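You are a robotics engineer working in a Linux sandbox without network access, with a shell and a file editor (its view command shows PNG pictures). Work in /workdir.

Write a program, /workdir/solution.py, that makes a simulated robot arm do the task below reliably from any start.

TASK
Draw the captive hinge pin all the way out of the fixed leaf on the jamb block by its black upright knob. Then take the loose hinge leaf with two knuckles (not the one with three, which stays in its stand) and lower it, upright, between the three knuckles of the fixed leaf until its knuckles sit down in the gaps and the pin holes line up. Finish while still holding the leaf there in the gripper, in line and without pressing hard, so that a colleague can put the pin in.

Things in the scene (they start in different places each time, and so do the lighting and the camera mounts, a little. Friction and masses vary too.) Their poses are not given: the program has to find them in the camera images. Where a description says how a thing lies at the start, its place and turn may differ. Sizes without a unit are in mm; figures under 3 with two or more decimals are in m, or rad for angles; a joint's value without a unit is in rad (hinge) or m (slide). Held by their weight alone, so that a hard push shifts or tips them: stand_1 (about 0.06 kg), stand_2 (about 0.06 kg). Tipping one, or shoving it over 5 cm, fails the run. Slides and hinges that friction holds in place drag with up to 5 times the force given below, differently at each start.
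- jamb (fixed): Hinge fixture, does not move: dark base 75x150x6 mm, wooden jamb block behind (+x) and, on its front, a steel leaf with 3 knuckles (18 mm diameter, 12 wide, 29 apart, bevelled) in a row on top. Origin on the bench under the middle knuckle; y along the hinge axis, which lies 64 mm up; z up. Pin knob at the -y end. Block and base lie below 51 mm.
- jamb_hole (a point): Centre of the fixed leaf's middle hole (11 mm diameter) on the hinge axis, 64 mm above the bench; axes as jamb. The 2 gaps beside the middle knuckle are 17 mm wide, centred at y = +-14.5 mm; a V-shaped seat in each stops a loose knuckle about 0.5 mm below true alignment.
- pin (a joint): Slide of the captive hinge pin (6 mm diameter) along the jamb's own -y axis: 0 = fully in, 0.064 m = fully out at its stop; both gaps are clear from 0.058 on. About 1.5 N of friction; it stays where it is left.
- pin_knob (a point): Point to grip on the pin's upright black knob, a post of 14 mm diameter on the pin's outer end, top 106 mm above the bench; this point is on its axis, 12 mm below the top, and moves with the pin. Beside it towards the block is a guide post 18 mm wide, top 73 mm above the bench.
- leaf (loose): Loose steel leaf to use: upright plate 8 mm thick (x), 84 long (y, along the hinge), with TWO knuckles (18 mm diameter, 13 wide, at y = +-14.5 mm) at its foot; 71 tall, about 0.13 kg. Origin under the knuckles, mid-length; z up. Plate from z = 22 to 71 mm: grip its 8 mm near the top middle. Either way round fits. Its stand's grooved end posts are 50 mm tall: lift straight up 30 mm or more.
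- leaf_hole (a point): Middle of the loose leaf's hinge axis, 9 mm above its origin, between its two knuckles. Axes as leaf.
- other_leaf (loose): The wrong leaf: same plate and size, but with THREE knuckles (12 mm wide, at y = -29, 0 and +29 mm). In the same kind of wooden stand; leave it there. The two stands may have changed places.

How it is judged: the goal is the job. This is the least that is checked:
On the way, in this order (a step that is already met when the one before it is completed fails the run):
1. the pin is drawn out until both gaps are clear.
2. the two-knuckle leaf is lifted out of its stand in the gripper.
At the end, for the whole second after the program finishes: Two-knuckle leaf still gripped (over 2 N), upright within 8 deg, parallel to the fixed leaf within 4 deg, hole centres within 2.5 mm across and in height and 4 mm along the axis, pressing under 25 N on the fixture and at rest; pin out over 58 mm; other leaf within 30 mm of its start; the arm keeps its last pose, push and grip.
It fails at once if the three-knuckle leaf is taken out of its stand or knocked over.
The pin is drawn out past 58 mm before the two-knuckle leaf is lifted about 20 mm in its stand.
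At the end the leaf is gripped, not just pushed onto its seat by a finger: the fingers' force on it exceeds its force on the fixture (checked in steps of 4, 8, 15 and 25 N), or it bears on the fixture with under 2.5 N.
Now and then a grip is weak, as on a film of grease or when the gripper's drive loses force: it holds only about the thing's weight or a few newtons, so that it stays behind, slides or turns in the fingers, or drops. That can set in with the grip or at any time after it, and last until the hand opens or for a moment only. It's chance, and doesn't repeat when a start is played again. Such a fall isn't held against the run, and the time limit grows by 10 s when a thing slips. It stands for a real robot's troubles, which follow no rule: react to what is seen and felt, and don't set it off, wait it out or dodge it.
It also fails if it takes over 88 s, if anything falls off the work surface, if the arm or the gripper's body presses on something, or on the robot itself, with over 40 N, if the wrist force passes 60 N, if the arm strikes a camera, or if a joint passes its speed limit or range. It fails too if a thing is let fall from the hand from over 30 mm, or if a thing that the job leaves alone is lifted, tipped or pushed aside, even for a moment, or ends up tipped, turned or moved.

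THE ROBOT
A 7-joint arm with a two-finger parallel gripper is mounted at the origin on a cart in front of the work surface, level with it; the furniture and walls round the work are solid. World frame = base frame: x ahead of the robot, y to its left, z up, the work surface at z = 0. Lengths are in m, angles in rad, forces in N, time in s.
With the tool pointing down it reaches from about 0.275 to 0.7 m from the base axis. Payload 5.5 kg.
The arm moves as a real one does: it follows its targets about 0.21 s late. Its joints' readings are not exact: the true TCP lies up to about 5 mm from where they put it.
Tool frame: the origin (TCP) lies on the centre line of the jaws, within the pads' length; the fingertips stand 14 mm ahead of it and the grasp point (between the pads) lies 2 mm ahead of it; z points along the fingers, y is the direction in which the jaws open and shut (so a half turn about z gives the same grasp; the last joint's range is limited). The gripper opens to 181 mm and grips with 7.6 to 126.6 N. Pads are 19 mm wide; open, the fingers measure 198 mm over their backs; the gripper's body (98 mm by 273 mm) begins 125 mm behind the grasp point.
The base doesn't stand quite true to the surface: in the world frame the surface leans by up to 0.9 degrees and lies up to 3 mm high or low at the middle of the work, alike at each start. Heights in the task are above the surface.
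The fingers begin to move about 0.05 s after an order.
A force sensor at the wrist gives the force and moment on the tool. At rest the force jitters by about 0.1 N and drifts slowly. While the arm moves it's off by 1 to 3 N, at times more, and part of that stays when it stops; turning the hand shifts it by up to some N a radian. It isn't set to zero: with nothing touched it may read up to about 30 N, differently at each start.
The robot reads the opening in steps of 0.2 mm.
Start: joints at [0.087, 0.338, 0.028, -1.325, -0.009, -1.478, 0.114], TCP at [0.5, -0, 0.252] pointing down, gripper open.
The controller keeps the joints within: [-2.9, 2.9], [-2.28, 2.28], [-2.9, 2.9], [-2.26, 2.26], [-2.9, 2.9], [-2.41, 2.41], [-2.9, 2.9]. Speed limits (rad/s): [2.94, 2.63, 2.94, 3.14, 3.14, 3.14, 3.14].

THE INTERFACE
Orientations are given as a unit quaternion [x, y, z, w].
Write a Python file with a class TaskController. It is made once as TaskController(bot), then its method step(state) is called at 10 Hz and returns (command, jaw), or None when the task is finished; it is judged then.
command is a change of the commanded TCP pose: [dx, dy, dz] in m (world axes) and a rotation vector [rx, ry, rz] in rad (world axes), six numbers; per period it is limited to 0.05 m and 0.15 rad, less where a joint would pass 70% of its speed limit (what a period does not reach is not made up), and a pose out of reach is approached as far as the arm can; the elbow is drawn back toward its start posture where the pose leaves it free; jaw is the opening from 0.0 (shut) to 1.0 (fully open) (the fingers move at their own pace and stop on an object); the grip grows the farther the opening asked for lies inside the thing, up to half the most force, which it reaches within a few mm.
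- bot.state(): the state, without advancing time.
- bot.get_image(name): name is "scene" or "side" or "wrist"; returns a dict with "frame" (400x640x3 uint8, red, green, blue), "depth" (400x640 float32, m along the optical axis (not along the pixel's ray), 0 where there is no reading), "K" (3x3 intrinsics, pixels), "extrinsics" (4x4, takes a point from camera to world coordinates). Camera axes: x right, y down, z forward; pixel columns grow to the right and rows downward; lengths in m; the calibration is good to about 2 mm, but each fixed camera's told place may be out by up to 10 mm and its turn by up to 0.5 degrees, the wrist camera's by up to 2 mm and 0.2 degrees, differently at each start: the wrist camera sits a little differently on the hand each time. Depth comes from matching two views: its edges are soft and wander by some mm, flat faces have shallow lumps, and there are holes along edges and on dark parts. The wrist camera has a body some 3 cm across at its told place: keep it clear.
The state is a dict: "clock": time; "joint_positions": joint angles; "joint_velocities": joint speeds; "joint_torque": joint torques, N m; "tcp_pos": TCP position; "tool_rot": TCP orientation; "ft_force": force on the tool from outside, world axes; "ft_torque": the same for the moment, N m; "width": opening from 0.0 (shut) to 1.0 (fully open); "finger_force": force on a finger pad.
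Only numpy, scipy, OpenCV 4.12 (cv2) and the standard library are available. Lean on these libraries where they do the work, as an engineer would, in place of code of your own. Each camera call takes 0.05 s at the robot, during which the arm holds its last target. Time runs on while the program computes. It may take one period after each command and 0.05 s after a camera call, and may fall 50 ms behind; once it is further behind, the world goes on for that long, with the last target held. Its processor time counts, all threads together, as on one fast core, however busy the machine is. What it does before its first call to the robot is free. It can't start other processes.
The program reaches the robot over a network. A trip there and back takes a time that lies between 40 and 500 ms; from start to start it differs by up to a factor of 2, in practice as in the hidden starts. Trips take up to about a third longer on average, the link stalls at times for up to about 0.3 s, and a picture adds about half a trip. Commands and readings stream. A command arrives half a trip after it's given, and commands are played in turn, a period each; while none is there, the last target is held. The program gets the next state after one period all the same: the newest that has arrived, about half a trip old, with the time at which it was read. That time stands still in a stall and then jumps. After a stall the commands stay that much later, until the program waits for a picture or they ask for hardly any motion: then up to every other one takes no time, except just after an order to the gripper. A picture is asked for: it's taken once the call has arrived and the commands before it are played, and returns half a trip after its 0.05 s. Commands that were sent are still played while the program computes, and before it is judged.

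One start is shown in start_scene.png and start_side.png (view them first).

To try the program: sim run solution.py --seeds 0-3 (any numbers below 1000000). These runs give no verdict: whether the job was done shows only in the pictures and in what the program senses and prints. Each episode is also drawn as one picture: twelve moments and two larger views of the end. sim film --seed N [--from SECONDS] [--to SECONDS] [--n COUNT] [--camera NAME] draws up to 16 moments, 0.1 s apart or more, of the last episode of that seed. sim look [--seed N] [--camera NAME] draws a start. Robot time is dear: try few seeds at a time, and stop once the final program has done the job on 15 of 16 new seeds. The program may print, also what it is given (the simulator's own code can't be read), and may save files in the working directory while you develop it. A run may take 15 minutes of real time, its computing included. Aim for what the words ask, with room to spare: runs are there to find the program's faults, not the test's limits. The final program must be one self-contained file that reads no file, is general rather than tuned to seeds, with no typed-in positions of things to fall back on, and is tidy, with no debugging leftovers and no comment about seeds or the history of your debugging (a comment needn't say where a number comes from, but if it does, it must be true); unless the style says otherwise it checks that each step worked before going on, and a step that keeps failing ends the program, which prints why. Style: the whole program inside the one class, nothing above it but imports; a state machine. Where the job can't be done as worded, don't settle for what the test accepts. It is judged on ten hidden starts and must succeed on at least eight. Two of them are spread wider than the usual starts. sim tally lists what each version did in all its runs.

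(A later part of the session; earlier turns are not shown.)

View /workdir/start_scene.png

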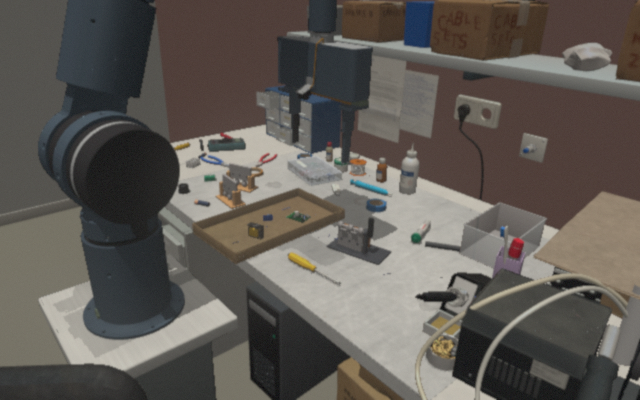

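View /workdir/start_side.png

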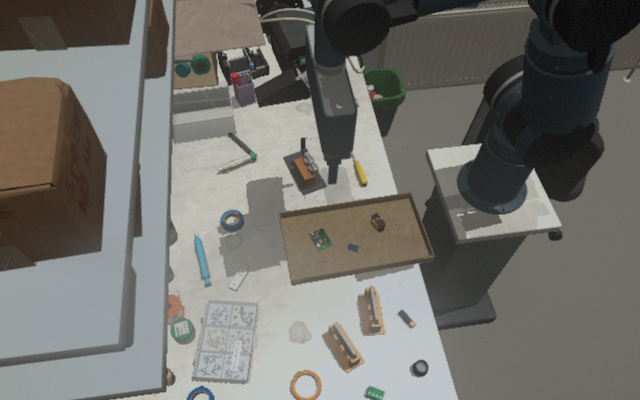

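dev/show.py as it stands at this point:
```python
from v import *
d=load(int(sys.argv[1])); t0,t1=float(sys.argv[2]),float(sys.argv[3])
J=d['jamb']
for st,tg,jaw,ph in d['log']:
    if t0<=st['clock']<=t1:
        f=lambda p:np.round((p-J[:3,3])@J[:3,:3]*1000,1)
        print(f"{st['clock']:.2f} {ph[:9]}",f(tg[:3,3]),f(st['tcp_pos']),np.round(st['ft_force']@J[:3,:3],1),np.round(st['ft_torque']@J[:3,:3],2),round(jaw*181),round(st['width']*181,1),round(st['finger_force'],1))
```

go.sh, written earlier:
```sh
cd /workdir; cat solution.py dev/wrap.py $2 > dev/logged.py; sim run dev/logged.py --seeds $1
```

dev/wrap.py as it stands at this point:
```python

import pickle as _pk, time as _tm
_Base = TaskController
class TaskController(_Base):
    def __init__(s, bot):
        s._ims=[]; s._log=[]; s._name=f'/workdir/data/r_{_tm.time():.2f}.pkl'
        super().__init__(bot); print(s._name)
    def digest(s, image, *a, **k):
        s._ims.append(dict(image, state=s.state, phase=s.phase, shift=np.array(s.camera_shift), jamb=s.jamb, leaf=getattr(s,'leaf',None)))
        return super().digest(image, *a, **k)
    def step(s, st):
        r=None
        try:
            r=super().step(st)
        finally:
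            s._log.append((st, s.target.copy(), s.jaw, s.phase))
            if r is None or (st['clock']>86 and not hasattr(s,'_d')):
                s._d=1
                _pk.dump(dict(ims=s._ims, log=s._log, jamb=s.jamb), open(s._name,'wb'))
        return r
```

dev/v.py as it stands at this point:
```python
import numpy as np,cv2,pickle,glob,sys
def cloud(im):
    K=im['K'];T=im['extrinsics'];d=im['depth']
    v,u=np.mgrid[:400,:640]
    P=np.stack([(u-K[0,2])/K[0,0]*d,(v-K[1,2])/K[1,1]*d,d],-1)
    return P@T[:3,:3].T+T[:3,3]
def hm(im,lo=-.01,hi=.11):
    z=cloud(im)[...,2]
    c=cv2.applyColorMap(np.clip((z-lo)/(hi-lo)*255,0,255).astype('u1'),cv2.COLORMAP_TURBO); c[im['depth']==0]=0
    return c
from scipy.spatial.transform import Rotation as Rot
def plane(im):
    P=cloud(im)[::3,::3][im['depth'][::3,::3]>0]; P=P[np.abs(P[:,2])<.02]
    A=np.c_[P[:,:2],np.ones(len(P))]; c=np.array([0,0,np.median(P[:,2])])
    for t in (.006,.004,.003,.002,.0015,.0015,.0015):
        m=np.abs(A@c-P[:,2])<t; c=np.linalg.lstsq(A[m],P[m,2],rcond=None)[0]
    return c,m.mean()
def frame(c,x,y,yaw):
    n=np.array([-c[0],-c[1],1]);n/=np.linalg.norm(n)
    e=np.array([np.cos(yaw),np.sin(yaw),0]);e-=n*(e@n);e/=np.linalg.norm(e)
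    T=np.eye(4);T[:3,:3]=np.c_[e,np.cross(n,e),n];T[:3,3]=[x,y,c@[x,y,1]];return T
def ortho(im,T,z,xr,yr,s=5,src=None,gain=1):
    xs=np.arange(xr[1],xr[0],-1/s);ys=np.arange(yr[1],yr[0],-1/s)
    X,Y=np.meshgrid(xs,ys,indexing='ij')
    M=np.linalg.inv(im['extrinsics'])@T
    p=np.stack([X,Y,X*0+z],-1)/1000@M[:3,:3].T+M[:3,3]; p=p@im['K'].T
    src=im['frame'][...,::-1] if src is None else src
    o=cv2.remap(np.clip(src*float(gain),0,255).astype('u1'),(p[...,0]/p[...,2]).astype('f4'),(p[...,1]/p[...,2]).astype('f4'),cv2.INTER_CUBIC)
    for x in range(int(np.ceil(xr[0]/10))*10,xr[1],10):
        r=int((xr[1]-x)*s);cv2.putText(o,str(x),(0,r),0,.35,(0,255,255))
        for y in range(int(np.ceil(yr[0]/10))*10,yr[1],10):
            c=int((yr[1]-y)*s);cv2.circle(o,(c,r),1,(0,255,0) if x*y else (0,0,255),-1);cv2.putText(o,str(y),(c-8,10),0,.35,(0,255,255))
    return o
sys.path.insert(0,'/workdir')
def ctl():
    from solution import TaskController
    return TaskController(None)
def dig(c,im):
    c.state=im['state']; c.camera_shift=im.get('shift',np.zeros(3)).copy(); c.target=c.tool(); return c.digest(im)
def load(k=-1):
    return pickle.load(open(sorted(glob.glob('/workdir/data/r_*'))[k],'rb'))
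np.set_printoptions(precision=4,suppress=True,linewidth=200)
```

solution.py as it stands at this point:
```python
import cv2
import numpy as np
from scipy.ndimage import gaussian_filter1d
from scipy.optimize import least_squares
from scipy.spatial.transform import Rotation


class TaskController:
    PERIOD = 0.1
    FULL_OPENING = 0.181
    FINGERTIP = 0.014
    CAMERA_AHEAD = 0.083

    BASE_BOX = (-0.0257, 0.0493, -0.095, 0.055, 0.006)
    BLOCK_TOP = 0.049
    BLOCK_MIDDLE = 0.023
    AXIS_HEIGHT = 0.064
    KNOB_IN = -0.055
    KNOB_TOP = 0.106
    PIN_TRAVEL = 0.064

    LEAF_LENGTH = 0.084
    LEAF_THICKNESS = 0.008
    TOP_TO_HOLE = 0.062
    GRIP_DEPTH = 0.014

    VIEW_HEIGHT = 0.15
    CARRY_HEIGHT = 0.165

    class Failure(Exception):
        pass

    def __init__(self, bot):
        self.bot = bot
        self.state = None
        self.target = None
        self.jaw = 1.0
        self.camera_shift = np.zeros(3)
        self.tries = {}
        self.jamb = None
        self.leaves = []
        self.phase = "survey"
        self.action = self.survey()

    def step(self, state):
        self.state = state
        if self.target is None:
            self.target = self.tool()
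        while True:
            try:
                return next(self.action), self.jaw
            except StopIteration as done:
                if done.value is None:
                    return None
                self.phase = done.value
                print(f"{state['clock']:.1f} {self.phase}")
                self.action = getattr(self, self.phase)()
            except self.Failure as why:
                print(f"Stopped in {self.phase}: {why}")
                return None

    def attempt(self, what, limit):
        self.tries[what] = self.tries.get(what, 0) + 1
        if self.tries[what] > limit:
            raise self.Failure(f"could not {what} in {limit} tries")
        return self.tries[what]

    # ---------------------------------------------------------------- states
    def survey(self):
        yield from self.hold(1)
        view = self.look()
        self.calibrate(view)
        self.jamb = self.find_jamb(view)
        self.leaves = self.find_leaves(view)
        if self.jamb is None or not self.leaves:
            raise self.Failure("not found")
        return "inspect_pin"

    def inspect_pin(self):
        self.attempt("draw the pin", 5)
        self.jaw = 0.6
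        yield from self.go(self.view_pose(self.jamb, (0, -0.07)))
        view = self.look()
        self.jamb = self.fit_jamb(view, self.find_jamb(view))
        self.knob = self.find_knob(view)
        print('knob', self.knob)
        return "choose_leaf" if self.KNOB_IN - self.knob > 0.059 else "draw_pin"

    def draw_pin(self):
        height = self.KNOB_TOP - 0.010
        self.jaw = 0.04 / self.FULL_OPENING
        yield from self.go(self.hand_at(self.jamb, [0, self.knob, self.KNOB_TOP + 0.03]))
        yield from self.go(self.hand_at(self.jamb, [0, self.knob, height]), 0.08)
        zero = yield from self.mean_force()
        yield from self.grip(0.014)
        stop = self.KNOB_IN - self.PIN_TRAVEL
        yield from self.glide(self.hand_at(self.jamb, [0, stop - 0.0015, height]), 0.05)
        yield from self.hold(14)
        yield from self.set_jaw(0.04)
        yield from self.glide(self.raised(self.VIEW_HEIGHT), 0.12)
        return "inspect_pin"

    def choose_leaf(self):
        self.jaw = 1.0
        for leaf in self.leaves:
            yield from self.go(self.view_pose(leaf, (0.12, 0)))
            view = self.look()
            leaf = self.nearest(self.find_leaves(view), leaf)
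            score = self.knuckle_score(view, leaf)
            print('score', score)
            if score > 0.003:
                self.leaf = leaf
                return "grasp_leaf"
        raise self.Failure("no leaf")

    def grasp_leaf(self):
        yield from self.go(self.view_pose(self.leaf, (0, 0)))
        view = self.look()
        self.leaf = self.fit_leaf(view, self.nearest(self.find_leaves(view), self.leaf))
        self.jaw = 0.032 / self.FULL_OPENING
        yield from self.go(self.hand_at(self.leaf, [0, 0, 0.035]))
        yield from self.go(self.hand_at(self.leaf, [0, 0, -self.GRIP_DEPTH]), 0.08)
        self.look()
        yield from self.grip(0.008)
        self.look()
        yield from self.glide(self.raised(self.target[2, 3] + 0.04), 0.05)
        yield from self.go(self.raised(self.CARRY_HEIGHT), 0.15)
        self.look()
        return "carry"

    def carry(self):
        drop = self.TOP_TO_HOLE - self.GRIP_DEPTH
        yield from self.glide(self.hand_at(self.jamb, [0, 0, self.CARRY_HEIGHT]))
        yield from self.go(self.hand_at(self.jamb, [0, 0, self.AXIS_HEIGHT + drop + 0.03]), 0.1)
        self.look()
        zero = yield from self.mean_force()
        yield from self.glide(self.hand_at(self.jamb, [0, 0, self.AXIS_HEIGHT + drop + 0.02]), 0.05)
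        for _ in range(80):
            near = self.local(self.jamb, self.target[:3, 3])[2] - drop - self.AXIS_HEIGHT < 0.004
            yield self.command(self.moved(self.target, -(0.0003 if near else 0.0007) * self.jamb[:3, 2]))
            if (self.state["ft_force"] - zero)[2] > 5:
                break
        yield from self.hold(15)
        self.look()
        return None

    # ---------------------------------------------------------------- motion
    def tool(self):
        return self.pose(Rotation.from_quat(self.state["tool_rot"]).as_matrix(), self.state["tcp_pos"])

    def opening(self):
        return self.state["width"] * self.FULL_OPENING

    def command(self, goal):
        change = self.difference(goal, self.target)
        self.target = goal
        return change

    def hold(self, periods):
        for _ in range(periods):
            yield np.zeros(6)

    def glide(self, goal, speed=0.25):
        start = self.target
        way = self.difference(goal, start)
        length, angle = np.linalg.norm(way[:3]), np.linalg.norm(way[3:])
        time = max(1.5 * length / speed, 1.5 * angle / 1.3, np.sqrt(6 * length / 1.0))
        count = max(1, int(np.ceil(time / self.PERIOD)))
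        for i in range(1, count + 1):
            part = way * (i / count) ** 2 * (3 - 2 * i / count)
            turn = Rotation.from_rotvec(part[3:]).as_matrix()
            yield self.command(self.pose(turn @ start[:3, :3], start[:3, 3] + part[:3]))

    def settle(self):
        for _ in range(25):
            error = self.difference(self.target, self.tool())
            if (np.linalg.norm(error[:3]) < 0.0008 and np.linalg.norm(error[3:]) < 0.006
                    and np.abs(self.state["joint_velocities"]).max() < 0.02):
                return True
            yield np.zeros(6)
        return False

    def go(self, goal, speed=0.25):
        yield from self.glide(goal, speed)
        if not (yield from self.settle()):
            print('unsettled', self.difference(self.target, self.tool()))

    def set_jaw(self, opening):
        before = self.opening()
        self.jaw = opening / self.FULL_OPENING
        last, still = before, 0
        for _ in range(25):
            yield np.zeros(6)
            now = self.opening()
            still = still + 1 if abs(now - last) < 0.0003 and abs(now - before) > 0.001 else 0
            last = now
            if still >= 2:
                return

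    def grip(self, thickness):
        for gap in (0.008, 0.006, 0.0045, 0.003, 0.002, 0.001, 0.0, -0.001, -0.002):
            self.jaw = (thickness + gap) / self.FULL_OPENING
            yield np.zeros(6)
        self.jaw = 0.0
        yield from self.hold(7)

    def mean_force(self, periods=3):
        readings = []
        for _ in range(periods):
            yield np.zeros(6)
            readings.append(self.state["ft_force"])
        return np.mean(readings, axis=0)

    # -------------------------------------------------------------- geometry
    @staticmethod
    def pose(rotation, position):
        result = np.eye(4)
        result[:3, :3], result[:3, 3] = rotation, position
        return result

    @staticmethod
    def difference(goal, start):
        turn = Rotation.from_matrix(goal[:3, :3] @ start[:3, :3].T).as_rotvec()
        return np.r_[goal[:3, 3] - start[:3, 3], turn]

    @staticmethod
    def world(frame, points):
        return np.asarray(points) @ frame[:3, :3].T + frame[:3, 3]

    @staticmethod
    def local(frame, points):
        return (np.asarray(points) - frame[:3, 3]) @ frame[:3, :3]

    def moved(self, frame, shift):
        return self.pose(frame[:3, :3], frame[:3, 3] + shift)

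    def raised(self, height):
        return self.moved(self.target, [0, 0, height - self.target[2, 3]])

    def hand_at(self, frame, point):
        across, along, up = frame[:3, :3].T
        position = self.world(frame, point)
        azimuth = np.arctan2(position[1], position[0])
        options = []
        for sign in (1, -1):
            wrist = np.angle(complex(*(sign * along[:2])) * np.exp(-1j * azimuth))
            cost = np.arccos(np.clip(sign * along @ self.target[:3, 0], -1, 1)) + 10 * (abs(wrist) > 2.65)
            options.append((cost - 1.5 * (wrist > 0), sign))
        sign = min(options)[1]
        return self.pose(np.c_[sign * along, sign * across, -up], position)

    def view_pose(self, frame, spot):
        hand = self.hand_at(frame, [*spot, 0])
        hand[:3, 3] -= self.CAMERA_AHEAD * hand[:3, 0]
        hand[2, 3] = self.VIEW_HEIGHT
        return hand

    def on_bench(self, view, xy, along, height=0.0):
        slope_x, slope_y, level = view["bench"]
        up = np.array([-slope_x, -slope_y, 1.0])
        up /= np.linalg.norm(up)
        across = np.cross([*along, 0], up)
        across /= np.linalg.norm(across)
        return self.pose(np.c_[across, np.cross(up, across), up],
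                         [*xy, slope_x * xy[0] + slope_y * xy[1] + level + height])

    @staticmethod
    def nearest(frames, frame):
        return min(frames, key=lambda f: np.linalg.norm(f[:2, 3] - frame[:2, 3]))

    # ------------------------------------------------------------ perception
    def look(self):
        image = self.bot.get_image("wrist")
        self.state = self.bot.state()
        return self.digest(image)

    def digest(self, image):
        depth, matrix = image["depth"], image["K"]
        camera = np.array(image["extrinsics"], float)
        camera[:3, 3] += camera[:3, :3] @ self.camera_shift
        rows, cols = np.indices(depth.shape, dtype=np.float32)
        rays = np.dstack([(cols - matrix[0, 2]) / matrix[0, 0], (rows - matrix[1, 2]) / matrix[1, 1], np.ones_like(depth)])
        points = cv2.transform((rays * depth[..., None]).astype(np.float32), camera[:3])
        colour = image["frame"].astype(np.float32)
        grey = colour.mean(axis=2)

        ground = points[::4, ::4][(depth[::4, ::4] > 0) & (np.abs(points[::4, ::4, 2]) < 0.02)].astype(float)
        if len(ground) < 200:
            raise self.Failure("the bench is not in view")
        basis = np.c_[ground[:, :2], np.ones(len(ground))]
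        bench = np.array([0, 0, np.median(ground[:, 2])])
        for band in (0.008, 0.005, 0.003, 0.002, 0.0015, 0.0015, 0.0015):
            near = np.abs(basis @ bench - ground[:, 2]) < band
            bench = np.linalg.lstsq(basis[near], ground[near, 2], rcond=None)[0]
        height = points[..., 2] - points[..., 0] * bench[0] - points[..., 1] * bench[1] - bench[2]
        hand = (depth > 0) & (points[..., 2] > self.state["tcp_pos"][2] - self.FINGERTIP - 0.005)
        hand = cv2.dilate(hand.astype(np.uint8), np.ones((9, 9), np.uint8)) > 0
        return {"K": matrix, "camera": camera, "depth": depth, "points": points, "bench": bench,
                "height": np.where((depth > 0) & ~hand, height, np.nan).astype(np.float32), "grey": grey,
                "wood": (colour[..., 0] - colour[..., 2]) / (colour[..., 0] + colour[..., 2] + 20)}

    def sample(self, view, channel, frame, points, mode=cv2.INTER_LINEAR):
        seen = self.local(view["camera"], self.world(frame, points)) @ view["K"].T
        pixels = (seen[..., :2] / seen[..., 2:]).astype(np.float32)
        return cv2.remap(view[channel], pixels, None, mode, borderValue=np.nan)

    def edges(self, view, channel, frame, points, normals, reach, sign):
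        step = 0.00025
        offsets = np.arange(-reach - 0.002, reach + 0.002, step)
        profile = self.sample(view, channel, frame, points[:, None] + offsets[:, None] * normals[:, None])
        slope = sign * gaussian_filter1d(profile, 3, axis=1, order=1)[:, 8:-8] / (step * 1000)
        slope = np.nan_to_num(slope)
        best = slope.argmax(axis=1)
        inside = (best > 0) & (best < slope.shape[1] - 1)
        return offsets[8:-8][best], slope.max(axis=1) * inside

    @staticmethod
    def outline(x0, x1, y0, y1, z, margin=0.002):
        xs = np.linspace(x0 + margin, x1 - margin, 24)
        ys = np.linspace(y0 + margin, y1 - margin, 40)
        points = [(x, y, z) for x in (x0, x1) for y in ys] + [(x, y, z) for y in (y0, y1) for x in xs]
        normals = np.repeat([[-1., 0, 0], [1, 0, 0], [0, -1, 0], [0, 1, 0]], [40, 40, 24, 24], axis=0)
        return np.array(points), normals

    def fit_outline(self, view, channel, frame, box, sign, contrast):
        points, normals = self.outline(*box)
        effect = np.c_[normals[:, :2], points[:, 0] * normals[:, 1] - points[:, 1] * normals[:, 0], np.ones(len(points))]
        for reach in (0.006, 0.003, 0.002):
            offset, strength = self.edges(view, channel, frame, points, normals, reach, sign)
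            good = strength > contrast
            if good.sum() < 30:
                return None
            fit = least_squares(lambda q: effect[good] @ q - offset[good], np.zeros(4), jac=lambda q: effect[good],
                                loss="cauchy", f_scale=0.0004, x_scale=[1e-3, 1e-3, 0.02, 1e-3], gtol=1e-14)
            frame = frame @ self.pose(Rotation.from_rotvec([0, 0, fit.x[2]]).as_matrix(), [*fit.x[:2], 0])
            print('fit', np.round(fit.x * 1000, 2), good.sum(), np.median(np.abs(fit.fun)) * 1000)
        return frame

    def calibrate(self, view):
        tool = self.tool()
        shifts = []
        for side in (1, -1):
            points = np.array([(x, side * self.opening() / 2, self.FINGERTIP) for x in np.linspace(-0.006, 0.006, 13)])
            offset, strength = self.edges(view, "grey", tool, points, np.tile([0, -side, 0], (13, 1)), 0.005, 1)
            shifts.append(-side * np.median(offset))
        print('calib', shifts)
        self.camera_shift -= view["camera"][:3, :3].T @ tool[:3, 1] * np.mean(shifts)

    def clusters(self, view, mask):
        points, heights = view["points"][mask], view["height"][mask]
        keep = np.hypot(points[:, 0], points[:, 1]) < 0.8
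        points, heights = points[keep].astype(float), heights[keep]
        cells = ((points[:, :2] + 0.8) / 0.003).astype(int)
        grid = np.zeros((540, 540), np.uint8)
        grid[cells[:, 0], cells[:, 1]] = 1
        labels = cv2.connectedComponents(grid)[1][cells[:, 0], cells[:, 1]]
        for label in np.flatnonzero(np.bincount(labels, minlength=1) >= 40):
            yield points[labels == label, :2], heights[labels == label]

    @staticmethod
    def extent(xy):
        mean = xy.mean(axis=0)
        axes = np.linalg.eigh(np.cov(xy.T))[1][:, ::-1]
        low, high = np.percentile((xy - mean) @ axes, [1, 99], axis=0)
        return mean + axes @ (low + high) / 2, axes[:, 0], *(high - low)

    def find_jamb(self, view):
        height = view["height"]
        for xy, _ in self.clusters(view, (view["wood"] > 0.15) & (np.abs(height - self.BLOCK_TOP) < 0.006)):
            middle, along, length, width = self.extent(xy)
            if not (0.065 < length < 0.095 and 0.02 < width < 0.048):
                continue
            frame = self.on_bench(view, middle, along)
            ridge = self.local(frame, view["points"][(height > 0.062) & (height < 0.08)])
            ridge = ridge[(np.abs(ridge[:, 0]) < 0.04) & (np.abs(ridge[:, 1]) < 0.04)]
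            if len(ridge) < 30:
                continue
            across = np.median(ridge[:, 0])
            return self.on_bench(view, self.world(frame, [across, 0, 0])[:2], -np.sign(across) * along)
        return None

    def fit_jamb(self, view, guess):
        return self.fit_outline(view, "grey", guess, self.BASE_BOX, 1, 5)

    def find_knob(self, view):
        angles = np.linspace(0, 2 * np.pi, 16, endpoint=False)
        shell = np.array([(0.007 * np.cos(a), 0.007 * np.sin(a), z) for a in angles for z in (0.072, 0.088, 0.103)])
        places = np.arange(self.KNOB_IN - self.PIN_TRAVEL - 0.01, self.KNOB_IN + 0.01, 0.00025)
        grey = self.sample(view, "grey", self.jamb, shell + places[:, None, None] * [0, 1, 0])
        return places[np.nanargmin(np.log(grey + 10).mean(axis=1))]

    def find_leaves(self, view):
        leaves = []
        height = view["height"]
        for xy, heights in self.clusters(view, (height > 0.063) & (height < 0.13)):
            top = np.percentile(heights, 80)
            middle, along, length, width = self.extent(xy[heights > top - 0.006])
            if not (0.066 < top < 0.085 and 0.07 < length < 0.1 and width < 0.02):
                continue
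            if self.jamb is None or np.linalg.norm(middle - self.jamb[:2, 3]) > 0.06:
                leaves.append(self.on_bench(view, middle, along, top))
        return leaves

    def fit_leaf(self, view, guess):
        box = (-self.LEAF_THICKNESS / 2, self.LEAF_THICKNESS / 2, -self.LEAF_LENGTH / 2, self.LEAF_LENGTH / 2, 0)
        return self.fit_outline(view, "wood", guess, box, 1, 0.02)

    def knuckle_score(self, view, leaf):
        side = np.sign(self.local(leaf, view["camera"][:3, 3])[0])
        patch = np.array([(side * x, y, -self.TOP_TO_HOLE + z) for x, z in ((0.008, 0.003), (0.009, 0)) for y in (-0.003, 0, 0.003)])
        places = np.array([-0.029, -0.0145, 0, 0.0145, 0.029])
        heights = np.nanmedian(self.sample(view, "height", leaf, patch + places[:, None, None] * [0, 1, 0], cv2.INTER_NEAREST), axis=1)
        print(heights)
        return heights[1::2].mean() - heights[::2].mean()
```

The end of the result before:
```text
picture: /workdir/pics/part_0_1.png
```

```bash
cd /workdir; python3 - <<'E'
s=open('solution.py').read()
a=s.index("        angles = np.linspace(0, 2 * np.pi, 16");b=s.index("    def find_leaves")
s=s[:a]+"""        top = self.local(self.jamb, view["points"][np.abs(view["height"] - self.KNOB_TOP) < 0.006])
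        top = top[(np.abs(top[:, 0]) < 0.012) & (top[:, 1] < 0) & (top[:, 1] > -0.14)]
        print(len(top), np.median(top, axis=0))
        return np.median(top[:, 1]) if len(top) >= 10 else None

"""+s[b:]
s=s.replace("self.knob > 0.059","self.knob > 0.058")
open('solution.py','w').write(s)
E
cat > dev/wrap.py <<'E'

import pickle as _pk, time as _tm
_Base = TaskController
class TaskController(_Base):
    def __init__(s, bot):
        s._name=f'/workdir/data/r_{_tm.time():.2f}.pkl'; s._f=open(s._name,'wb')
        super().__init__(bot); print(s._name)
    def _w(s,*x):
        _pk.dump(x,s._f); s._f.flush()
    def digest(s, image, *a, **k):
        s._w('im',dict(image, state=s.state, phase=s.phase, shift=np.array(s.camera_shift), jamb=s.jamb, leaf=getattr(s,'leaf',None)))
        return super().digest(image, *a, **k)
    def step(s, st):
        r=super().step(st)
        s._w('log',(st, s.target.copy(), s.jaw, s.phase), s.jamb)
        return r
E
cat >> dev/v.py <<'E'
def load(k=-1):
    f=open(sorted(glob.glob('/workdir/data/r_*'))[k] if isinstance(k,int) else glob.glob(f'/workdir/data/r_*{k}*')[0],'rb');d=dict(ims=[],log=[])
    while True:
        try:x=pickle.load(f)
        except EOFError:return d
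        if isinstance(x,dict):return x
        if x[0]=='im':d['ims'].append(x[1])
        else:d['log'].append(x[1]);d['jamb']=x[2]
E
sh dev/go.sh 1;  python3 dev/show.py -1 0 99 > log.txt; grep draw log.txt | tail -75 | awk 'NR%2'; grep grasp log.txt | tail -55| awk 'NR%2'; grep carry log.txt | tail -95
```

```text
seed 1: ran (58.66 s)
  peaks (forces smoothed over 0.04 s; joint_speed as a share of its limit): {'wrist_N': 17.48, 'joint_speed': 0.5}
  printed:
    /workdir/data/r_1799214259.16.pkl
    calib [np.float64(-0.0002500000000000063), np.float64(-0.0009999999999999948)]
    0.0 inspect_pin
    unsettled [-2.81669940e-04  5.58348049e-05 -4.31720339e-04 -9.79473302e-04
     -3.10825827e-04  8.26179892e-05]
    fit [-0.67 -0.72 22.85 -0.62] 125 0.19935779756761096
    fit [ 0.03  0.02 -0.31 -0.64] 127 0.1647502016149349
    fit [-0.01 -0.01  0.03 -0.66] 127 0.16408359923048346
    133 [ 0.00096306 -0.05613532  0.10387684]
    knob -0.05613532450690459
    5.2 draw_pin
    16.2 inspect_pin
    fit [-1.47 -0.45 10.62 -0.62] 124 0.19185097169267312
    fit [ 0.   -0.05 -0.19 -0.63] 125 0.16702774859937242
    fit [-0.   -0.02 -0.14 -0.63] 123 0.1375406545725857
    136 [ 0.00098205 -0.115676    0.10409079]
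    knob -0.11567599551609054
    17.4 choose_leaf
    [0.01126484 0.00540841 0.00626662 0.00521199 0.00762612]
    score -0.0030756565
    unsettled [ 4.00730337e-03 -2.30111592e-03  1.18410265e-03  2.78464594e-06
     -2.47399179e-03 -1.26805009e-02]
    [0.00453557 0.01040311 0.0049051  0.00812309 0.00484485]
    score 0.004501262
    26.1 grasp_leaf
    unsettled [ 0.00382064 -0.00240445  0.00119042 -0.00033439 -0.00205161 -0.01266977]
    fit [-0.45 -0.86  4.84 -0.18] 128 0.21388014398913427
    fit [-0.    0.1   1.34 -0.17] 116 0.2317839901530861
    fit [ 0.02 -0.11 -1.51 -0.17] 110 0.21915244379739926
    unsettled [ 4.00432568e-03 -2.29521585e-03  1.18158312e-03 -4.32659873e-05
     -2.46458767e-03 -1.26670018e-02]
    unsettled [ 4.08446195e-03 -2.27172608e-03  1.29605053e-03 -1.33530766e-06
     -2.55153048e-03 -1.27229083e-02]
    unsettled [ 0.00382174 -0.00238796  0.00102739 -0.00028421 -0.00211952 -0.01260098]
    44.3 carry
    unsettled [ 0.00408233 -0.00238354  0.00145138  0.00081063 -0.00287781 -0.01288959]
seed 1 drawn, picture: /workdir/pics/film_4_1.png
1 run
8.75 draw_pin [  0.1 -56.2  96. ] [  0.6 -56.5 103.3] [ 2.   2.2 -2.8] [-0.03 -0.   -0.01] 40 40.1 0.0
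8.95 draw_pin [  0.1 -56.2  96. ] [  0.4 -56.3  97.6] [ 1.5  2.4 -3. ] [-0.02  0.01 -0.02] 40 40.1 0.0
9.15 draw_pin [  0.1 -56.2  96. ] [  0.6 -56.5  96.9] [ 1.9  2.3 -2.5] [-0.02 -0.   -0.03] 40 40.1 0.0
9.35 draw_pin [  0.1 -56.2  96. ] [  0.3 -56.3  96.5] [ 1.5  2.3 -2.5] [-0.03  0.   -0.01] 40 40.1 0.0
9.55 draw_pin [  0.1 -56.2  96. ] [ -0.  -56.   96.1] [ 1.9  2.5 -2.5] [-0.02  0.01 -0.02] 40 40.1 0.0
9.75 draw_pin [  0.1 -56.2  96. ] [ -0.3 -55.8  95.9] [ 1.7  2.3 -2.1] [-0.03 -0.   -0.02] 20 40.1 0.0
9.94 draw_pin [  0.1 -56.2  96. ] [ -0.6 -55.6  95.7] [ 1.6  2.5 -2.6] [-0.02  0.   -0.01] 17 40.1 0.0
10.14 draw_pin [  0.1 -56.2  96. ] [ -0.9 -55.5  95.5] [ 1.7  2.1 -2.5] [-0.03  0.01 -0.02] 15 22.6 0.0
10.35 draw_pin [  0.1 -56.2  96. ] [ -1.1 -55.3  95.3] [ 1.   2.5 -2.8] [ 0.01  0.07 -0.03] 13 17.5 0.0
10.55 draw_pin [  0.1 -56.2  96. ] [  0.2 -56.2  96.2] [ 1.9  2.3 -2.6] [-0.02 -0.   -0.02] 0 15.3 0.0
10.75 draw_pin [  0.1 -56.2  96. ] [  0.5 -56.3  96.3] [ 2.2  2.4 -4.7] [-0.07 -0.04 -0.01] 0 13.5 22.4
10.95 draw_pin [  0.1 -56.2  96. ] [  0.5 -56.3  96.3] [ 1.7  3.4 -4.2] [ 0.22  0.06 -0.01] 0 13.2 63.3
11.15 draw_pin [  0.1 -56.2  96. ] [  0.5 -56.3  96.3] [ 1.   4.2 -4.9] [ 0.46  0.25 -0.02] 0 13.2 63.3
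11.35 draw_pin [  0.1 -58.   96. ] [  0.5 -56.3  96.3] [ 0.5  4.8 -5.3] [ 0.68  0.43 -0.03] 0 13.2 63.3
11.55 draw_pin [  0.1 -62.9  96. ] [  0.5 -56.3  96.3] [ 0.   5.7 -5.6] [ 0.91  0.59 -0.02] 0 13.2 63.3
11.75 draw_pin [  0.2 -70.1  96. ] [  0.5 -56.5  96.3] [-2.   6.8 -6. ] [ 1.18  1.14 -0.02] 0 13.2 63.3
11.95 draw_pin [  0.2 -78.9  96. ] [  0.7 -57.1  96.3] [-8.8  6.5 -2.6] [ 1.16  2.94 -0.06] 0 13.2 63.3
12.15 draw_pin [  0.2 -88.4  96. ] [  0.7 -60.7  96.2] [-10.    7.1  -3.3] [ 1.2   3.31 -0.05] 0 13.2 63.3
12.35 draw_pin [  0.2 -97.9  96. ] [  0.5 -68.3  96.3] [-5.   6.6 -8.1] [ 1.2   1.98 -0.01] 0 13.2 63.3
12.54 draw_pin [   0.2 -106.7   96. ] [  0.4 -77.1  96.2] [ -2.1   6.9 -10.6] [1.17 1.02 0.03] 0 13.2 63.3
12.74 draw_pin [   0.2 -113.9   96. ] [  0.3 -85.8  96.2] [-4.8  6.5 -8.1] [1.18 1.69 0.04] 0 13.2 63.3
12.94 draw_pin [   0.2 -118.8   96. ] [  0.3 -95.2  96.1] [-4.1  7.  -8. ] [1.18 1.81 0.03] 0 13.2 63.3
13.15 draw_pin [   0.2 -120.6   96. ] [   0.2 -104.3   96.1] [-5.1  7.2 -7.7] [1.16 1.9  0.03] 0 13.2 63.3
13.35 draw_pin [   0.2 -120.6   96. ] [   0.1 -111.5   96.1] [-4.8  6.6 -7.5] [1.15 1.98 0.04] 0 13.2 63.3
13.55 draw_pin [   0.2 -120.6   96. ] [   0.1 -116.5   96.1] [-5.3  6.8 -6.7] [1.14 2.02 0.04] 0 13.2 63.3
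13.75 draw_pin [   0.2 -120.6   96. ] [   0.1 -117.3   96. ] [-6.3 13.4 -1.5] [3.01 2.31 0.02] 0 13.2 63.3
13.95 draw_pin [   0.2 -120.6   96. ] [   0.1 -117.3   96. ] [-6.8 13.9 -2. ] [3.09 2.43 0.03] 0 13.2 63.3
14.15 draw_pin [   0.2 -120.6   96. ] [   0.1 -117.3   96. ] [-6.3 14.6 -0.9] [3.34 2.32 0.02] 0 13.2 63.3
14.35 draw_pin [   0.2 -120.6   96. ] [   0.1 -117.3   96. ] [-7.3 14.4 -0.7] [3.26 2.58 0.01] 0 13.2 63.3
14.55 draw_pin [   0.2 -120.6   96. ] [   0.1 -117.3   96. ] [-7.9 14.5 -0.7] [ 3.23  2.73 -0.  ] 0 13.2 63.3
14.74 draw_pin [   0.2 -120.6   96. ] [   0.1 -117.3   96. ] [-7.5 15.5  2.7] [3.56 2.61 0.02] 40 13.2 63.3
14.95 draw_pin [   0.2 -120.6   96. ] [   0.1 -117.3   96. ] [-7.7 15.4  4.2] [3.52 2.71 0.02] 40 13.2 63.3
15.15 draw_pin [   0.2 -120.6   96. ] [   0.3 -119.1   96.5] [ 1.4  2.  -2.6] [-0.05  0.01 -0.01] 40 35.1 0.0
15.35 draw_pin [   0.2 -120.6   96. ] [   0.5 -119.7   96.3] [ 1.8  2.3 -2.7] [-0.02 -0.   -0.03] 40 39.9 0.0
15.55 draw_pin [   0.2 -120.6   98.8] [   0.5 -120.8   96.3] [ 1.6  2.3 -2.7] [-0.03  0.01 -0.01] 40 40.1 0.0
15.75 draw_pin [   0.2 -120.6  116.3] [   0.7 -121.    96.3] [ 1.5  2.6 -2.9] [-0.04  0.01 -0.01] 40 40.1 0.0
15.95 draw_pin [   0.1 -120.7  137.4] [   0.8 -121.    96.3] [ 1.5  2.4 -2.7] [-0.03  0.02 -0.02] 40 40.1 0.0
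16.15 draw_pin [   0.1 -120.7  147.7] [  -0.2 -120.    98. ] [ 1.4  2.7 -3.8] [-0.01  0.03 -0.01] 40 40.1 0.0
38.33 grasp_lea [250.  388.   63.8] [247.1 391.5  62.7] [ 2.6  0.4 -2.8] [-0.02  0.02 -0.03] 9 16.2 0.0
38.52 grasp_lea [250.  388.   63.8] [247.1 391.5  62.8] [ 2.5  0.5 -2.6] [-0.02  0.02 -0.03] 7 11.6 0.0
38.73 grasp_lea [250.  388.   63.8] [247.2 391.5  62.9] [ 2.8  0.5 -3.1] [-0.07 -0.09 -0.03] 0 9.4 0.2
38.92 grasp_lea [250.  388.   63.8] [247.2 391.5  62.7] [2.  0.4 1. ] [ 0.07  0.13 -0.03] 0 7.8 33.5
39.12 grasp_lea [250.  388.   63.8] [247.2 391.5  62.7] [ 2.7 -0.2  1.7] [-0.26  0.02 -0.04] 0 7.7 63.3
39.33 grasp_lea [250.  388.   63.8] [247.1 391.5  62.7] [3.4 0.8 1.4] [ 0.03 -0.23 -0.04] 0 7.7 63.3
40.02 grasp_lea [250.  388.   66.8] [247.1 391.6  62.7] [ 2.7 -0.5 -1.9] [-0.32 -0.07 -0.04] 0 7.7 63.3
40.22 grasp_lea [250.  388.   74.2] [247.3 391.7  62.6] [1.  0.2 3.4] [-0.1   0.57 -0.03] 0 7.7 63.3
40.42 grasp_lea [250.  388.   83.8] [247.2 391.7  62.6] [2.5 0.9 1.4] [ 0.07 -0.02 -0.03] 0 7.7 63.3
40.62 grasp_lea [249.9 388.   93.5] [246.2 391.1  64.3] [ 2.9  0.4 -4.4] [-0.03 -0.06 -0.03] 0 7.7 63.3
40.82 grasp_lea [249.9 388.  100.9] [245.4 390.1  70.2] [ 2.7  0.8 -4.3] [ 0.03 -0.01 -0.02] 0 7.7 63.3
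41.02 grasp_lea [249.9 387.9 103.8] [246.5 391.1  82.7] [ 2.6  1.  -3.7] [-0.02 -0.01 -0.03] 0 7.7 63.3
41.22 grasp_lea [249.9 387.9 115.9] [246.4 393.8  92.1] [ 2.9  0.2 -4.2] [-0.02  0.01 -0.03] 0 7.7 63.3
41.41 grasp_lea [249.8 387.9 140.7] [246.5 393.3  98.8] [ 2.2  0.5 -3.5] [-0.02  0.01 -0.03] 0 7.7 63.3
41.62 grasp_lea [249.7 387.8 161.3] [246.4 391.7 103.4] [ 2.4  0.8 -5.1] [-0.02  0.01 -0.02] 0 7.7 63.3
41.82 grasp_lea [249.7 387.8 164.6] [246.3 391.3 117.1] [ 2.   0.5 -4.3] [-0.02  0.01 -0.02] 0 7.7 63.3
42.02 grasp_lea [249.7 387.8 164.6] [247.2 391.5 140.1] [ 1.9  0.8 -3.9] [-0.03  0.02 -0.02] 0 7.7 63.3
42.22 grasp_lea [249.7 387.8 164.6] [247.5 391.6 157.7] [ 2.2  0.7 -3. ] [-0.03  0.02 -0.03] 0 7.7 63.3
42.42 grasp_lea [249.7 387.8 164.6] [246.6 391.3 162.2] [ 2.4  0.7 -4.2] [-0.03  0.01 -0.03] 0 7.7 63.3
42.61 grasp_lea [249.7 387.8 164.6] [246.4 391.2 162.8] [ 2.4  0.7 -3.9] [-0.03  0.02 -0.03] 0 7.7 63.3
42.82 grasp_lea [249.7 387.8 164.6] [246.5 391.2 163.1] [ 2.6  0.7 -4.2] [-0.02  0.   -0.03] 0 7.7 63.3
43.02 grasp_lea [249.7 387.8 164.6] [246.7 391.2 163.6] [ 2.4  0.8 -3.9] [-0.02  0.02 -0.03] 0 7.7 63.3
43.22 grasp_lea [249.7 387.8 164.6] [246.7 391.2 163.6] [ 2.4  0.7 -4. ] [-0.01  0.02 -0.03] 0 7.7 63.3
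43.41 grasp_lea [249.7 387.8 164.6] [246.7 391.2 163.6] [ 2.3  0.7 -4.1] [-0.04  0.02 -0.02] 0 7.7 63.3
43.62 grasp_lea [249.7 387.8 164.6] [246.8 391.2 163.6] [ 2.5  0.7 -4. ] [-0.03  0.02 -0.02] 0 7.7 63.3
43.82 grasp_lea [249.7 387.8 164.6] [246.8 391.2 163.6] [ 2.5  0.7 -4.3] [-0.02  0.01 -0.02] 0 7.7 63.3
44.02 grasp_lea [249.7 387.8 164.6] [246.8 391.3 163.6] [ 2.5  0.7 -4. ] [-0.02 -0.   -0.03] 0 7.7 63.3
44.22 grasp_lea [249.7 387.8 164.6] [246.8 391.3 163.6] [ 2.5  0.5 -4.1] [-0.02  0.   -0.02] 0 7.7 63.3
46.82 carry [ 39.   60.6 164.9] [108.8 175.4 165.1] [ 2.7  1.3 -4.7] [-0.02  0.01 -0.01] 0 7.7 63.3
46.92 carry [ 29.5  45.8 165. ] [ 95.7 155.  165.1] [ 2.   1.9 -3.7] [-0.02  0.01 -0.01] 0 7.7 63.3
47.02 carry [ 21.   32.7 165. ] [ 82.7 135.1 165.1] [ 1.4  2.7 -3.5] [-0.03  0.   -0.03] 0 7.7 63.3
47.12 carry [ 13.8  21.5 165. ] [ 70.2 115.8 165.1] [ 2.8  2.5 -4.3] [-0.03  0.01 -0.02] 0 7.7 63.3
47.22 carry [  8.   12.4 165. ] [ 58.3  97.5 165.1] [ 0.8  2.5 -2.7] [-0.06  0.02 -0.01] 0 7.7 63.3
47.32 carry [  3.6   5.7 165. ] [ 47.4  80.7 165.1] [ 1.7  2.9 -2.8] [-0.02  0.02 -0.02] 0 7.7 63.3
47.42 carry [  0.9   1.4 165. ] [ 37.1  65.  165.1] [ 2.4  1.3 -3.4] [-0.03  0.01 -0.02] 0 7.7 63.3
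47.52 carry [  0.   0. 165.] [ 27.6  50.4 165.1] [ 2.8  2.  -3.5] [-0.06  0.03 -0.01] 0 7.7 63.3
47.62 carry [ -0.    0.  161.4] [ 19.   37.4 165. ] [ 1.7  1.8 -3.6] [-0.05  0.03 -0.01] 0 7.7 63.3
47.72 carry [  0.    0.  153.5] [ 11.7  26.2 165.1] [ 1.8  2.6 -3.9] [-0.07  0.03 -0.02] 0 7.7 63.3
47.82 carry [  0.   -0.  145.6] [  5.6  17.3 165.1] [ 1.7  1.5 -3.8] [-0.07  0.05 -0.01] 0 7.7 63.3
47.92 carry [ -0.  -0. 142.] [  1.1  10.9 165.1] [ 1.3  2.2 -4. ] [-0.07  0.03 -0.02] 0 7.7 63.3
48.02 carry [ -0.  -0. 142.] [ -1.7   6.9 165.1] [ 1.6  2.2 -3.4] [-0.05  0.06 -0.01] 0 7.7 63.3
48.11 carry [ -0.  -0. 142.] [ -1.7   4.5 165. ] [ 1.1  2.  -3.7] [-0.01  0.07  0.  ] 0 7.7 63.3
48.21 carry [ -0.  -0. 142.] [ -0.3   2.9 161.9] [ 3.   2.1 -3.4] [-0.05 -0.04 -0.01] 0 7.7 63.3
48.32 carry [ -0.  -0. 142.] [ -1.8   3.3 153.4] [ 1.5  2.3 -3.9] [-0.01  0.01 -0.02] 0 7.7 63.3
48.42 carry [ -0.  -0. 142.] [ -3.3   3.5 146.1] [ 1.3  2.6 -4.6] [-0.01  0.01 -0.01] 0 7.7 63.3
48.52 carry [ -0.  -0. 142.] [ -3.7   3.4 142.5] [ 1.7  2.5 -4.1] [-0.01 -0.01 -0.01] 0 7.7 63.3
48.62 carry [ -0.  -0. 142.] [ -3.4   3.1 141.5] [ 1.4  2.2 -4.1] [-0.02 -0.   -0.01] 0 7.7 63.3
48.72 carry [ -0.  -0. 142.] [ -3.2   3.  141.3] [ 1.4  2.3 -3.9] [-0.02  0.01 -0.01] 0 7.7 63.3
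48.82 carry [ -0.  -0. 142.] [ -3.2   3.  141.1] [ 1.5  2.5 -3.8] [-0.02  0.   -0.01] 0 7.7 63.3
48.91 carry [ -0.  -0. 142.] [ -3.3   3.  141.1] [ 1.8  2.4 -3.8] [-0.02 -0.01 -0.02] 0 7.7 63.3
49.02 carry [ -0.  -0. 142.] [ -3.3   3.  141. ] [ 1.5  2.3 -3.9] [-0.02  0.01 -0.02] 0 7.7 63.3
49.12 carry [ -0.  -0. 142.] [ -3.3   3.  141. ] [ 1.6  2.4 -3.8] [-0.01  0.01 -0.01] 0 7.7 63.3
49.21 carry [ -0.  -0. 142.] [ -3.3   3.  141. ] [ 1.5  2.3 -3.7] [-0.01  0.01 -0.02] 0 7.7 63.3
49.32 carry [ -0.  -0. 142.] [ -3.3   3.  141. ] [ 1.6  2.3 -3.7] [-0.02 -0.   -0.01] 0 7.7 63.3
49.42 carry [ -0.  -0. 142.] [ -3.3   3.  141. ] [ 1.6  2.2 -3.8] [-0.01  0.01 -0.03] 0 7.7 63.3
49.52 carry [ -0.  -0. 142.] [ -3.4   2.9 141. ] [ 1.6  2.2 -3.6] [-0.01 -0.   -0.02] 0 7.7 63.3
49.62 carry [ -0.  -0. 142.] [ -3.4   2.9 141. ] [ 1.5  2.3 -3.6] [-0.    0.01 -0.03] 0 7.7 63.3
49.72 carry [ -0.  -0. 142.] [ -3.3   3.2 140.7] [ 1.6  2.1 -3.6] [-0.02  0.   -0.02] 0 7.7 63.3
49.81 carry [ -0.  -0. 142.] [ -3.2   3.4 140.6] [ 1.6  2.1 -3.6] [-0.02  0.   -0.02] 0 7.7 63.3
49.91 carry [ -0.  -0. 142.] [ -3.2   3.5 140.5] [ 1.4  2.1 -3.7] [-0.01  0.   -0.02] 0 7.7 63.3
50.02 carry [ -0.  -0. 142.] [ -3.1   3.5 140.5] [ 1.5  2.2 -3.7] [-0.02 -0.   -0.01] 0 7.7 63.3
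50.12 carry [ -0.  -0. 142.] [ -3.1   3.5 140.5] [ 1.4  1.9 -3.8] [-0.01 -0.   -0.02] 0 7.7 63.3
50.22 carry [ -0.  -0. 142.] [ -3.1   3.5 140.5] [ 1.5  2.2 -3.7] [-0.02  0.01 -0.02] 0 7.7 63.3
50.32 carry [ -0.  -0. 142.] [ -3.1   3.5 140.5] [ 1.5  2.2 -3.7] [-0.02 -0.   -0.01] 0 7.7 63.3
50.42 carry [ -0.  -0. 142.] [ -3.1   3.5 140.5] [ 1.6  2.  -3.6] [-0.01 -0.   -0.02] 0 7.7 63.3
50.52 carry [ -0.  -0. 142.] [ -3.1   3.5 140.5] [ 1.5  2.1 -3.6] [-0.01  0.   -0.02] 0 7.7 63.3
51.12 carry [ -0.  -0. 142.] [ -3.4   3.3 140.6] [ 1.4  2.3 -4. ] [-0.02  0.01 -0.02] 0 7.7 63.3
51.22 carry [ -0.  -0. 142.] [ -3.5   3.2 140.6] [ 1.7  2.2 -3.9] [-0.02  0.01 -0.01] 0 7.7 63.3
51.32 carry [ -0.    0.  140.4] [ -3.5   3.2 140.6] [ 1.7  2.1 -3.6] [-0.02 -0.   -0.01] 0 7.7 63.3
51.42 carry [ -0.  -0. 137.] [ -3.5   3.2 140.6] [ 1.8  2.2 -3.9] [-0.02  0.01 -0.01] 0 7.7 63.3
51.52 carry [ -0.   -0.  133.6] [ -3.5   3.2 140.6] [ 1.5  2.3 -3.7] [-0.02  0.01 -0.02] 0 7.7 63.3
51.62 carry [ -0.   0. 132.] [ -3.3   3.5 140.6] [ 1.5  2.5 -3.6] [-0.01 -0.01 -0.01] 0 7.7 63.3
51.72 carry [ -0.    0.  131.3] [ -3.3   3.5 140.6] [ 1.7  2.2 -3.9] [-0.01 -0.   -0.02] 0 7.7 63.3
51.82 carry [ -0.    0.  130.6] [ -2.7   3.1 140.4] [ 1.9  2.  -3.6] [-0.03 -0.02 -0.01] 0 7.7 63.3
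51.91 carry [ -0.    0.  129.9] [ -2.6   3.  139.4] [ 1.4  2.4 -3.6] [-0.    0.02 -0.03] 0 7.7 63.3
52.02 carry [ -0.    0.  129.2] [ -2.4   3.3 136.8] [ 1.2  2.1 -3.5] [ 0.   -0.02 -0.02] 0 7.7 63.3
52.11 carry [ -0.    0.  128.5] [ -2.9   3.3 134. ] [ 1.3  2.1 -4.2] [-0.01  0.01 -0.02] 0 7.7 63.3
52.22 carry [ -0.    0.  127.8] [ -3.3   3.3 131.5] [ 1.4  2.3 -4.1] [-0.02  0.01 -0.01] 0 7.7 63.3
52.32 carry [ -0.    0.  127.1] [ -3.2   3.3 130.3] [ 1.7  2.3 -4. ] [-0.01  0.   -0.02] 0 7.7 63.3
52.41 carry [ -0.    0.  126.4] [ -3.    3.5 129.6] [ 1.8  2.7 -3.9] [ 0.02 -0.01 -0.02] 0 7.7 63.3
52.52 carry [ -0.    0.  125.7] [ -3.    3.5 128.8] [ 1.6  2.3 -3.6] [-0.02 -0.01 -0.01] 0 7.7 63.3
52.62 carry [ -0.   0. 125.] [ -3.    3.5 128.1] [ 1.5  2.1 -3.7] [-0.02  0.   -0.01] 0 7.7 63.3
52.72 carry [ -0.    0.  124.3] [ -3.    3.5 127.3] [ 1.5  2.7 -3.5] [-0.02  0.01 -0.02] 0 7.7 63.3
52.82 carry [ -0.    0.  123.6] [ -3.1   3.4 126.6] [ 1.6  2.4 -3.9] [-0.02  0.   -0.02] 0 7.7 63.3
52.92 carry [ -0.    0.  122.9] [ -3.1   3.4 125.9] [ 1.6  2.7 -3.9] [-0.02 -0.   -0.02] 0 7.7 63.3
53.01 carry [ -0.    0.  122.2] [ -3.1   3.4 125.3] [ 1.4  2.6 -3.5] [-0.01 -0.   -0.02] 0 7.7 63.3
53.12 carry [ -0.    0.  121.5] [ -3.1   3.3 124.5] [ 1.5  2.6 -3.9] [-0.02 -0.   -0.01] 0 7.7 63.3
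53.22 carry [ -0.    0.  120.8] [ -3.1   3.3 123.8] [ 1.6  2.4 -3.7] [-0.01  0.01 -0.02] 0 7.7 63.3
53.32 carry [ -0.    0.  120.1] [ -3.    3.5 123.1] [ 1.4  2.5 -3.5] [ 0.01 -0.02 -0.  ] 0 7.7 63.3
53.42 carry [ -0.    0.  119.4] [ -3.    3.6 122.4] [ 1.3  2.5 -3.5] [-0.02  0.01 -0.01] 0 7.7 63.3
53.51 carry [ -0.    0.  118.7] [ -3.    3.5 121.7] [ 1.5  2.5 -4. ] [-0.01  0.   -0.01] 0 7.7 63.3
53.62 carry [ -0.   0. 118.] [ -3.1   3.5 121. ] [ 1.6  2.3 -3.8] [-0.02  0.01 -0.02] 0 7.7 63.3
53.72 carry [ -0.    0.  117.3] [ -3.1   3.5 120.3] [ 1.6  2.5 -3.8] [-0.   -0.   -0.01] 0 7.7 63.3
53.82 carry [ -0.    0.  116.6] [ -3.1   3.4 119.6] [ 1.6  2.4 -3.9] [-0.02  0.   -0.01] 0 7.7 63.3
53.92 carry [ -0.    0.  115.9] [ -3.1   3.4 118.9] [ 1.5  2.  -3.7] [-0.02  0.   -0.01] 0 7.7 63.3
54.02 carry [ -0.    0.  115.6] [ -3.1   3.3 118.2] [ 1.6  2.4 -3.8] [-0.02  0.   -0.01] 0 7.7 63.3
54.12 carry [ -0.    0.  115.3] [ -3.1   3.3 117.5] [ 1.4  2.  -4. ] [-0.02  0.   -0.01] 0 7.7 63.3
54.22 carry [ -0.   0. 115.] [ -3.1   3.5 116.8] [ 1.8  2.9 -3.8] [ 0.01 -0.02 -0.01] 0 7.7 63.3
54.32 carry [ -0.    0.  114.7] [ -3.    3.6 116.1] [ 1.7  2.3 -3.7] [ 0.    0.01 -0.02] 0 7.7 63.3
54.42 carry [ -0.    0.  114.4] [ -3.    3.5 115.4] [ 1.7  2.2 -3.4] [-0.02  0.   -0.  ] 0 7.7 63.3
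54.52 carry [ -0.    0.  114.1] [ -3.1   3.5 114.8] [ 1.5  2.6 -3.8] [-0.02  0.01 -0.01] 0 7.7 63.3
54.62 carry [ -0.    0.  113.8] [ -3.1   3.5 114.4] [ 1.3  2.2 -3.8] [-0.02 -0.   -0.02] 0 7.7 63.3
54.71 carry [ -0.    0.  113.5] [ -3.1   3.4 114.2] [ 1.6  2.3 -3.8] [-0.01 -0.03 -0.02] 0 7.7 63.3
54.82 carry [ -0.    0.  113.2] [ -2.9   3.4 113.9] [ 2.4  2.4 -2.9] [ 0.01 -0.23 -0.03] 0 7.7 63.3
54.92 carry [ -0.    0.  112.9] [ -2.8   3.3 113.6] [ 2.9  2.3 -1.7] [ 0.04 -0.45 -0.05] 0 7.7 63.3
55.02 carry [ -0.    0.  112.6] [ -2.7   3.2 113.4] [ 4.1  2.6 -0.2] [ 0.07 -0.71 -0.05] 0 7.7 63.3
55.12 carry [ -0.    0.  112.3] [ -2.6   3.2 113.2] [4.9 2.6 1. ] [ 0.09 -1.05 -0.06] 0 7.7 63.3
55.22 carry [ -0.    0.  112.3] [ -2.4   3.3 112.9] [5.7 2.1 2. ] [-0.15 -1.32 -0.08] 0 7.7 63.3
55.32 carry [ -0.    0.  112.3] [ -2.2   3.3 112.6] [7.  2.3 4. ] [ 0.02 -1.69 -0.08] 0 7.7 63.3
55.42 carry [ -0.    0.  112.3] [ -2.    3.3 112.4] [7.4 2.4 5.2] [ 0.06 -1.83 -0.08] 0 7.7 63.3
55.52 carry [ -0.    0.  112.3] [ -1.9   3.3 112.1] [8.1 2.6 5.6] [ 0.09 -1.99 -0.09] 0 7.7 63.3
55.62 carry [ -0.    0.  112.3] [ -1.7   3.3 111.9] [8.4 2.7 6.5] [ 0.11 -2.15 -0.1 ] 0 7.7 63.3
55.71 carry [ -0.    0.  112.3] [ -1.6   3.3 111.8] [8.8 2.6 6.9] [ 0.11 -2.21 -0.09] 0 7.7 63.3
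55.82 carry [ -0.    0.  112.3] [ -1.5   3.3 111.7] [8.7 2.5 6.9] [ 0.12 -2.24 -0.1 ] 0 7.7 63.3
55.92 carry [ -0.    0.  112.3] [ -1.5   3.2 111.7] [8.7 2.7 7. ] [ 0.12 -2.25 -0.1 ] 0 7.7 63.3
56.02 carry [ -0.    0.  112.3] [ -1.5   3.3 111.7] [8.8 2.6 7.4] [ 0.15 -2.25 -0.09] 0 7.7 63.3
56.12 carry [ -0.    0.  112.3] [ -1.5   3.2 111.7] [8.8 2.7 7.2] [ 0.13 -2.25 -0.1 ] 0 7.7 63.3
56.22 carry [ -0.    0.  112.3] [ -1.5   3.3 111.7] [8.6 2.7 7.6] [ 0.13 -2.26 -0.1 ] 0 7.7 63.3
56.32 carry [ -0.    0.  112.3] [ -1.5   3.3 111.7] [9.  2.9 7.5] [ 0.13 -2.27 -0.08] 0 7.7 63.3
56.41 carry [ -0.    0.  112.3] [ -1.5   3.3 111.7] [9.  2.7 7.3] [ 0.11 -2.3  -0.1 ] 0 7.7 63.3
56.51 carry [ -0.    0.  112.3] [ -1.5   3.3 111.7] [8.9 2.7 7.5] [ 0.1  -2.31 -0.09] 0 7.7 63.3
56.62 carry [ -0.    0.  112.3] [ -1.5   3.3 111.7] [9.  2.7 7.5] [ 0.09 -2.31 -0.1 ] 0 7.7 63.3
56.72 carry [ -0.    0.  112.3] [ -1.5   3.3 111.7] [9.  2.7 7.7] [ 0.09 -2.33 -0.1 ] 0 7.7 63.3
```

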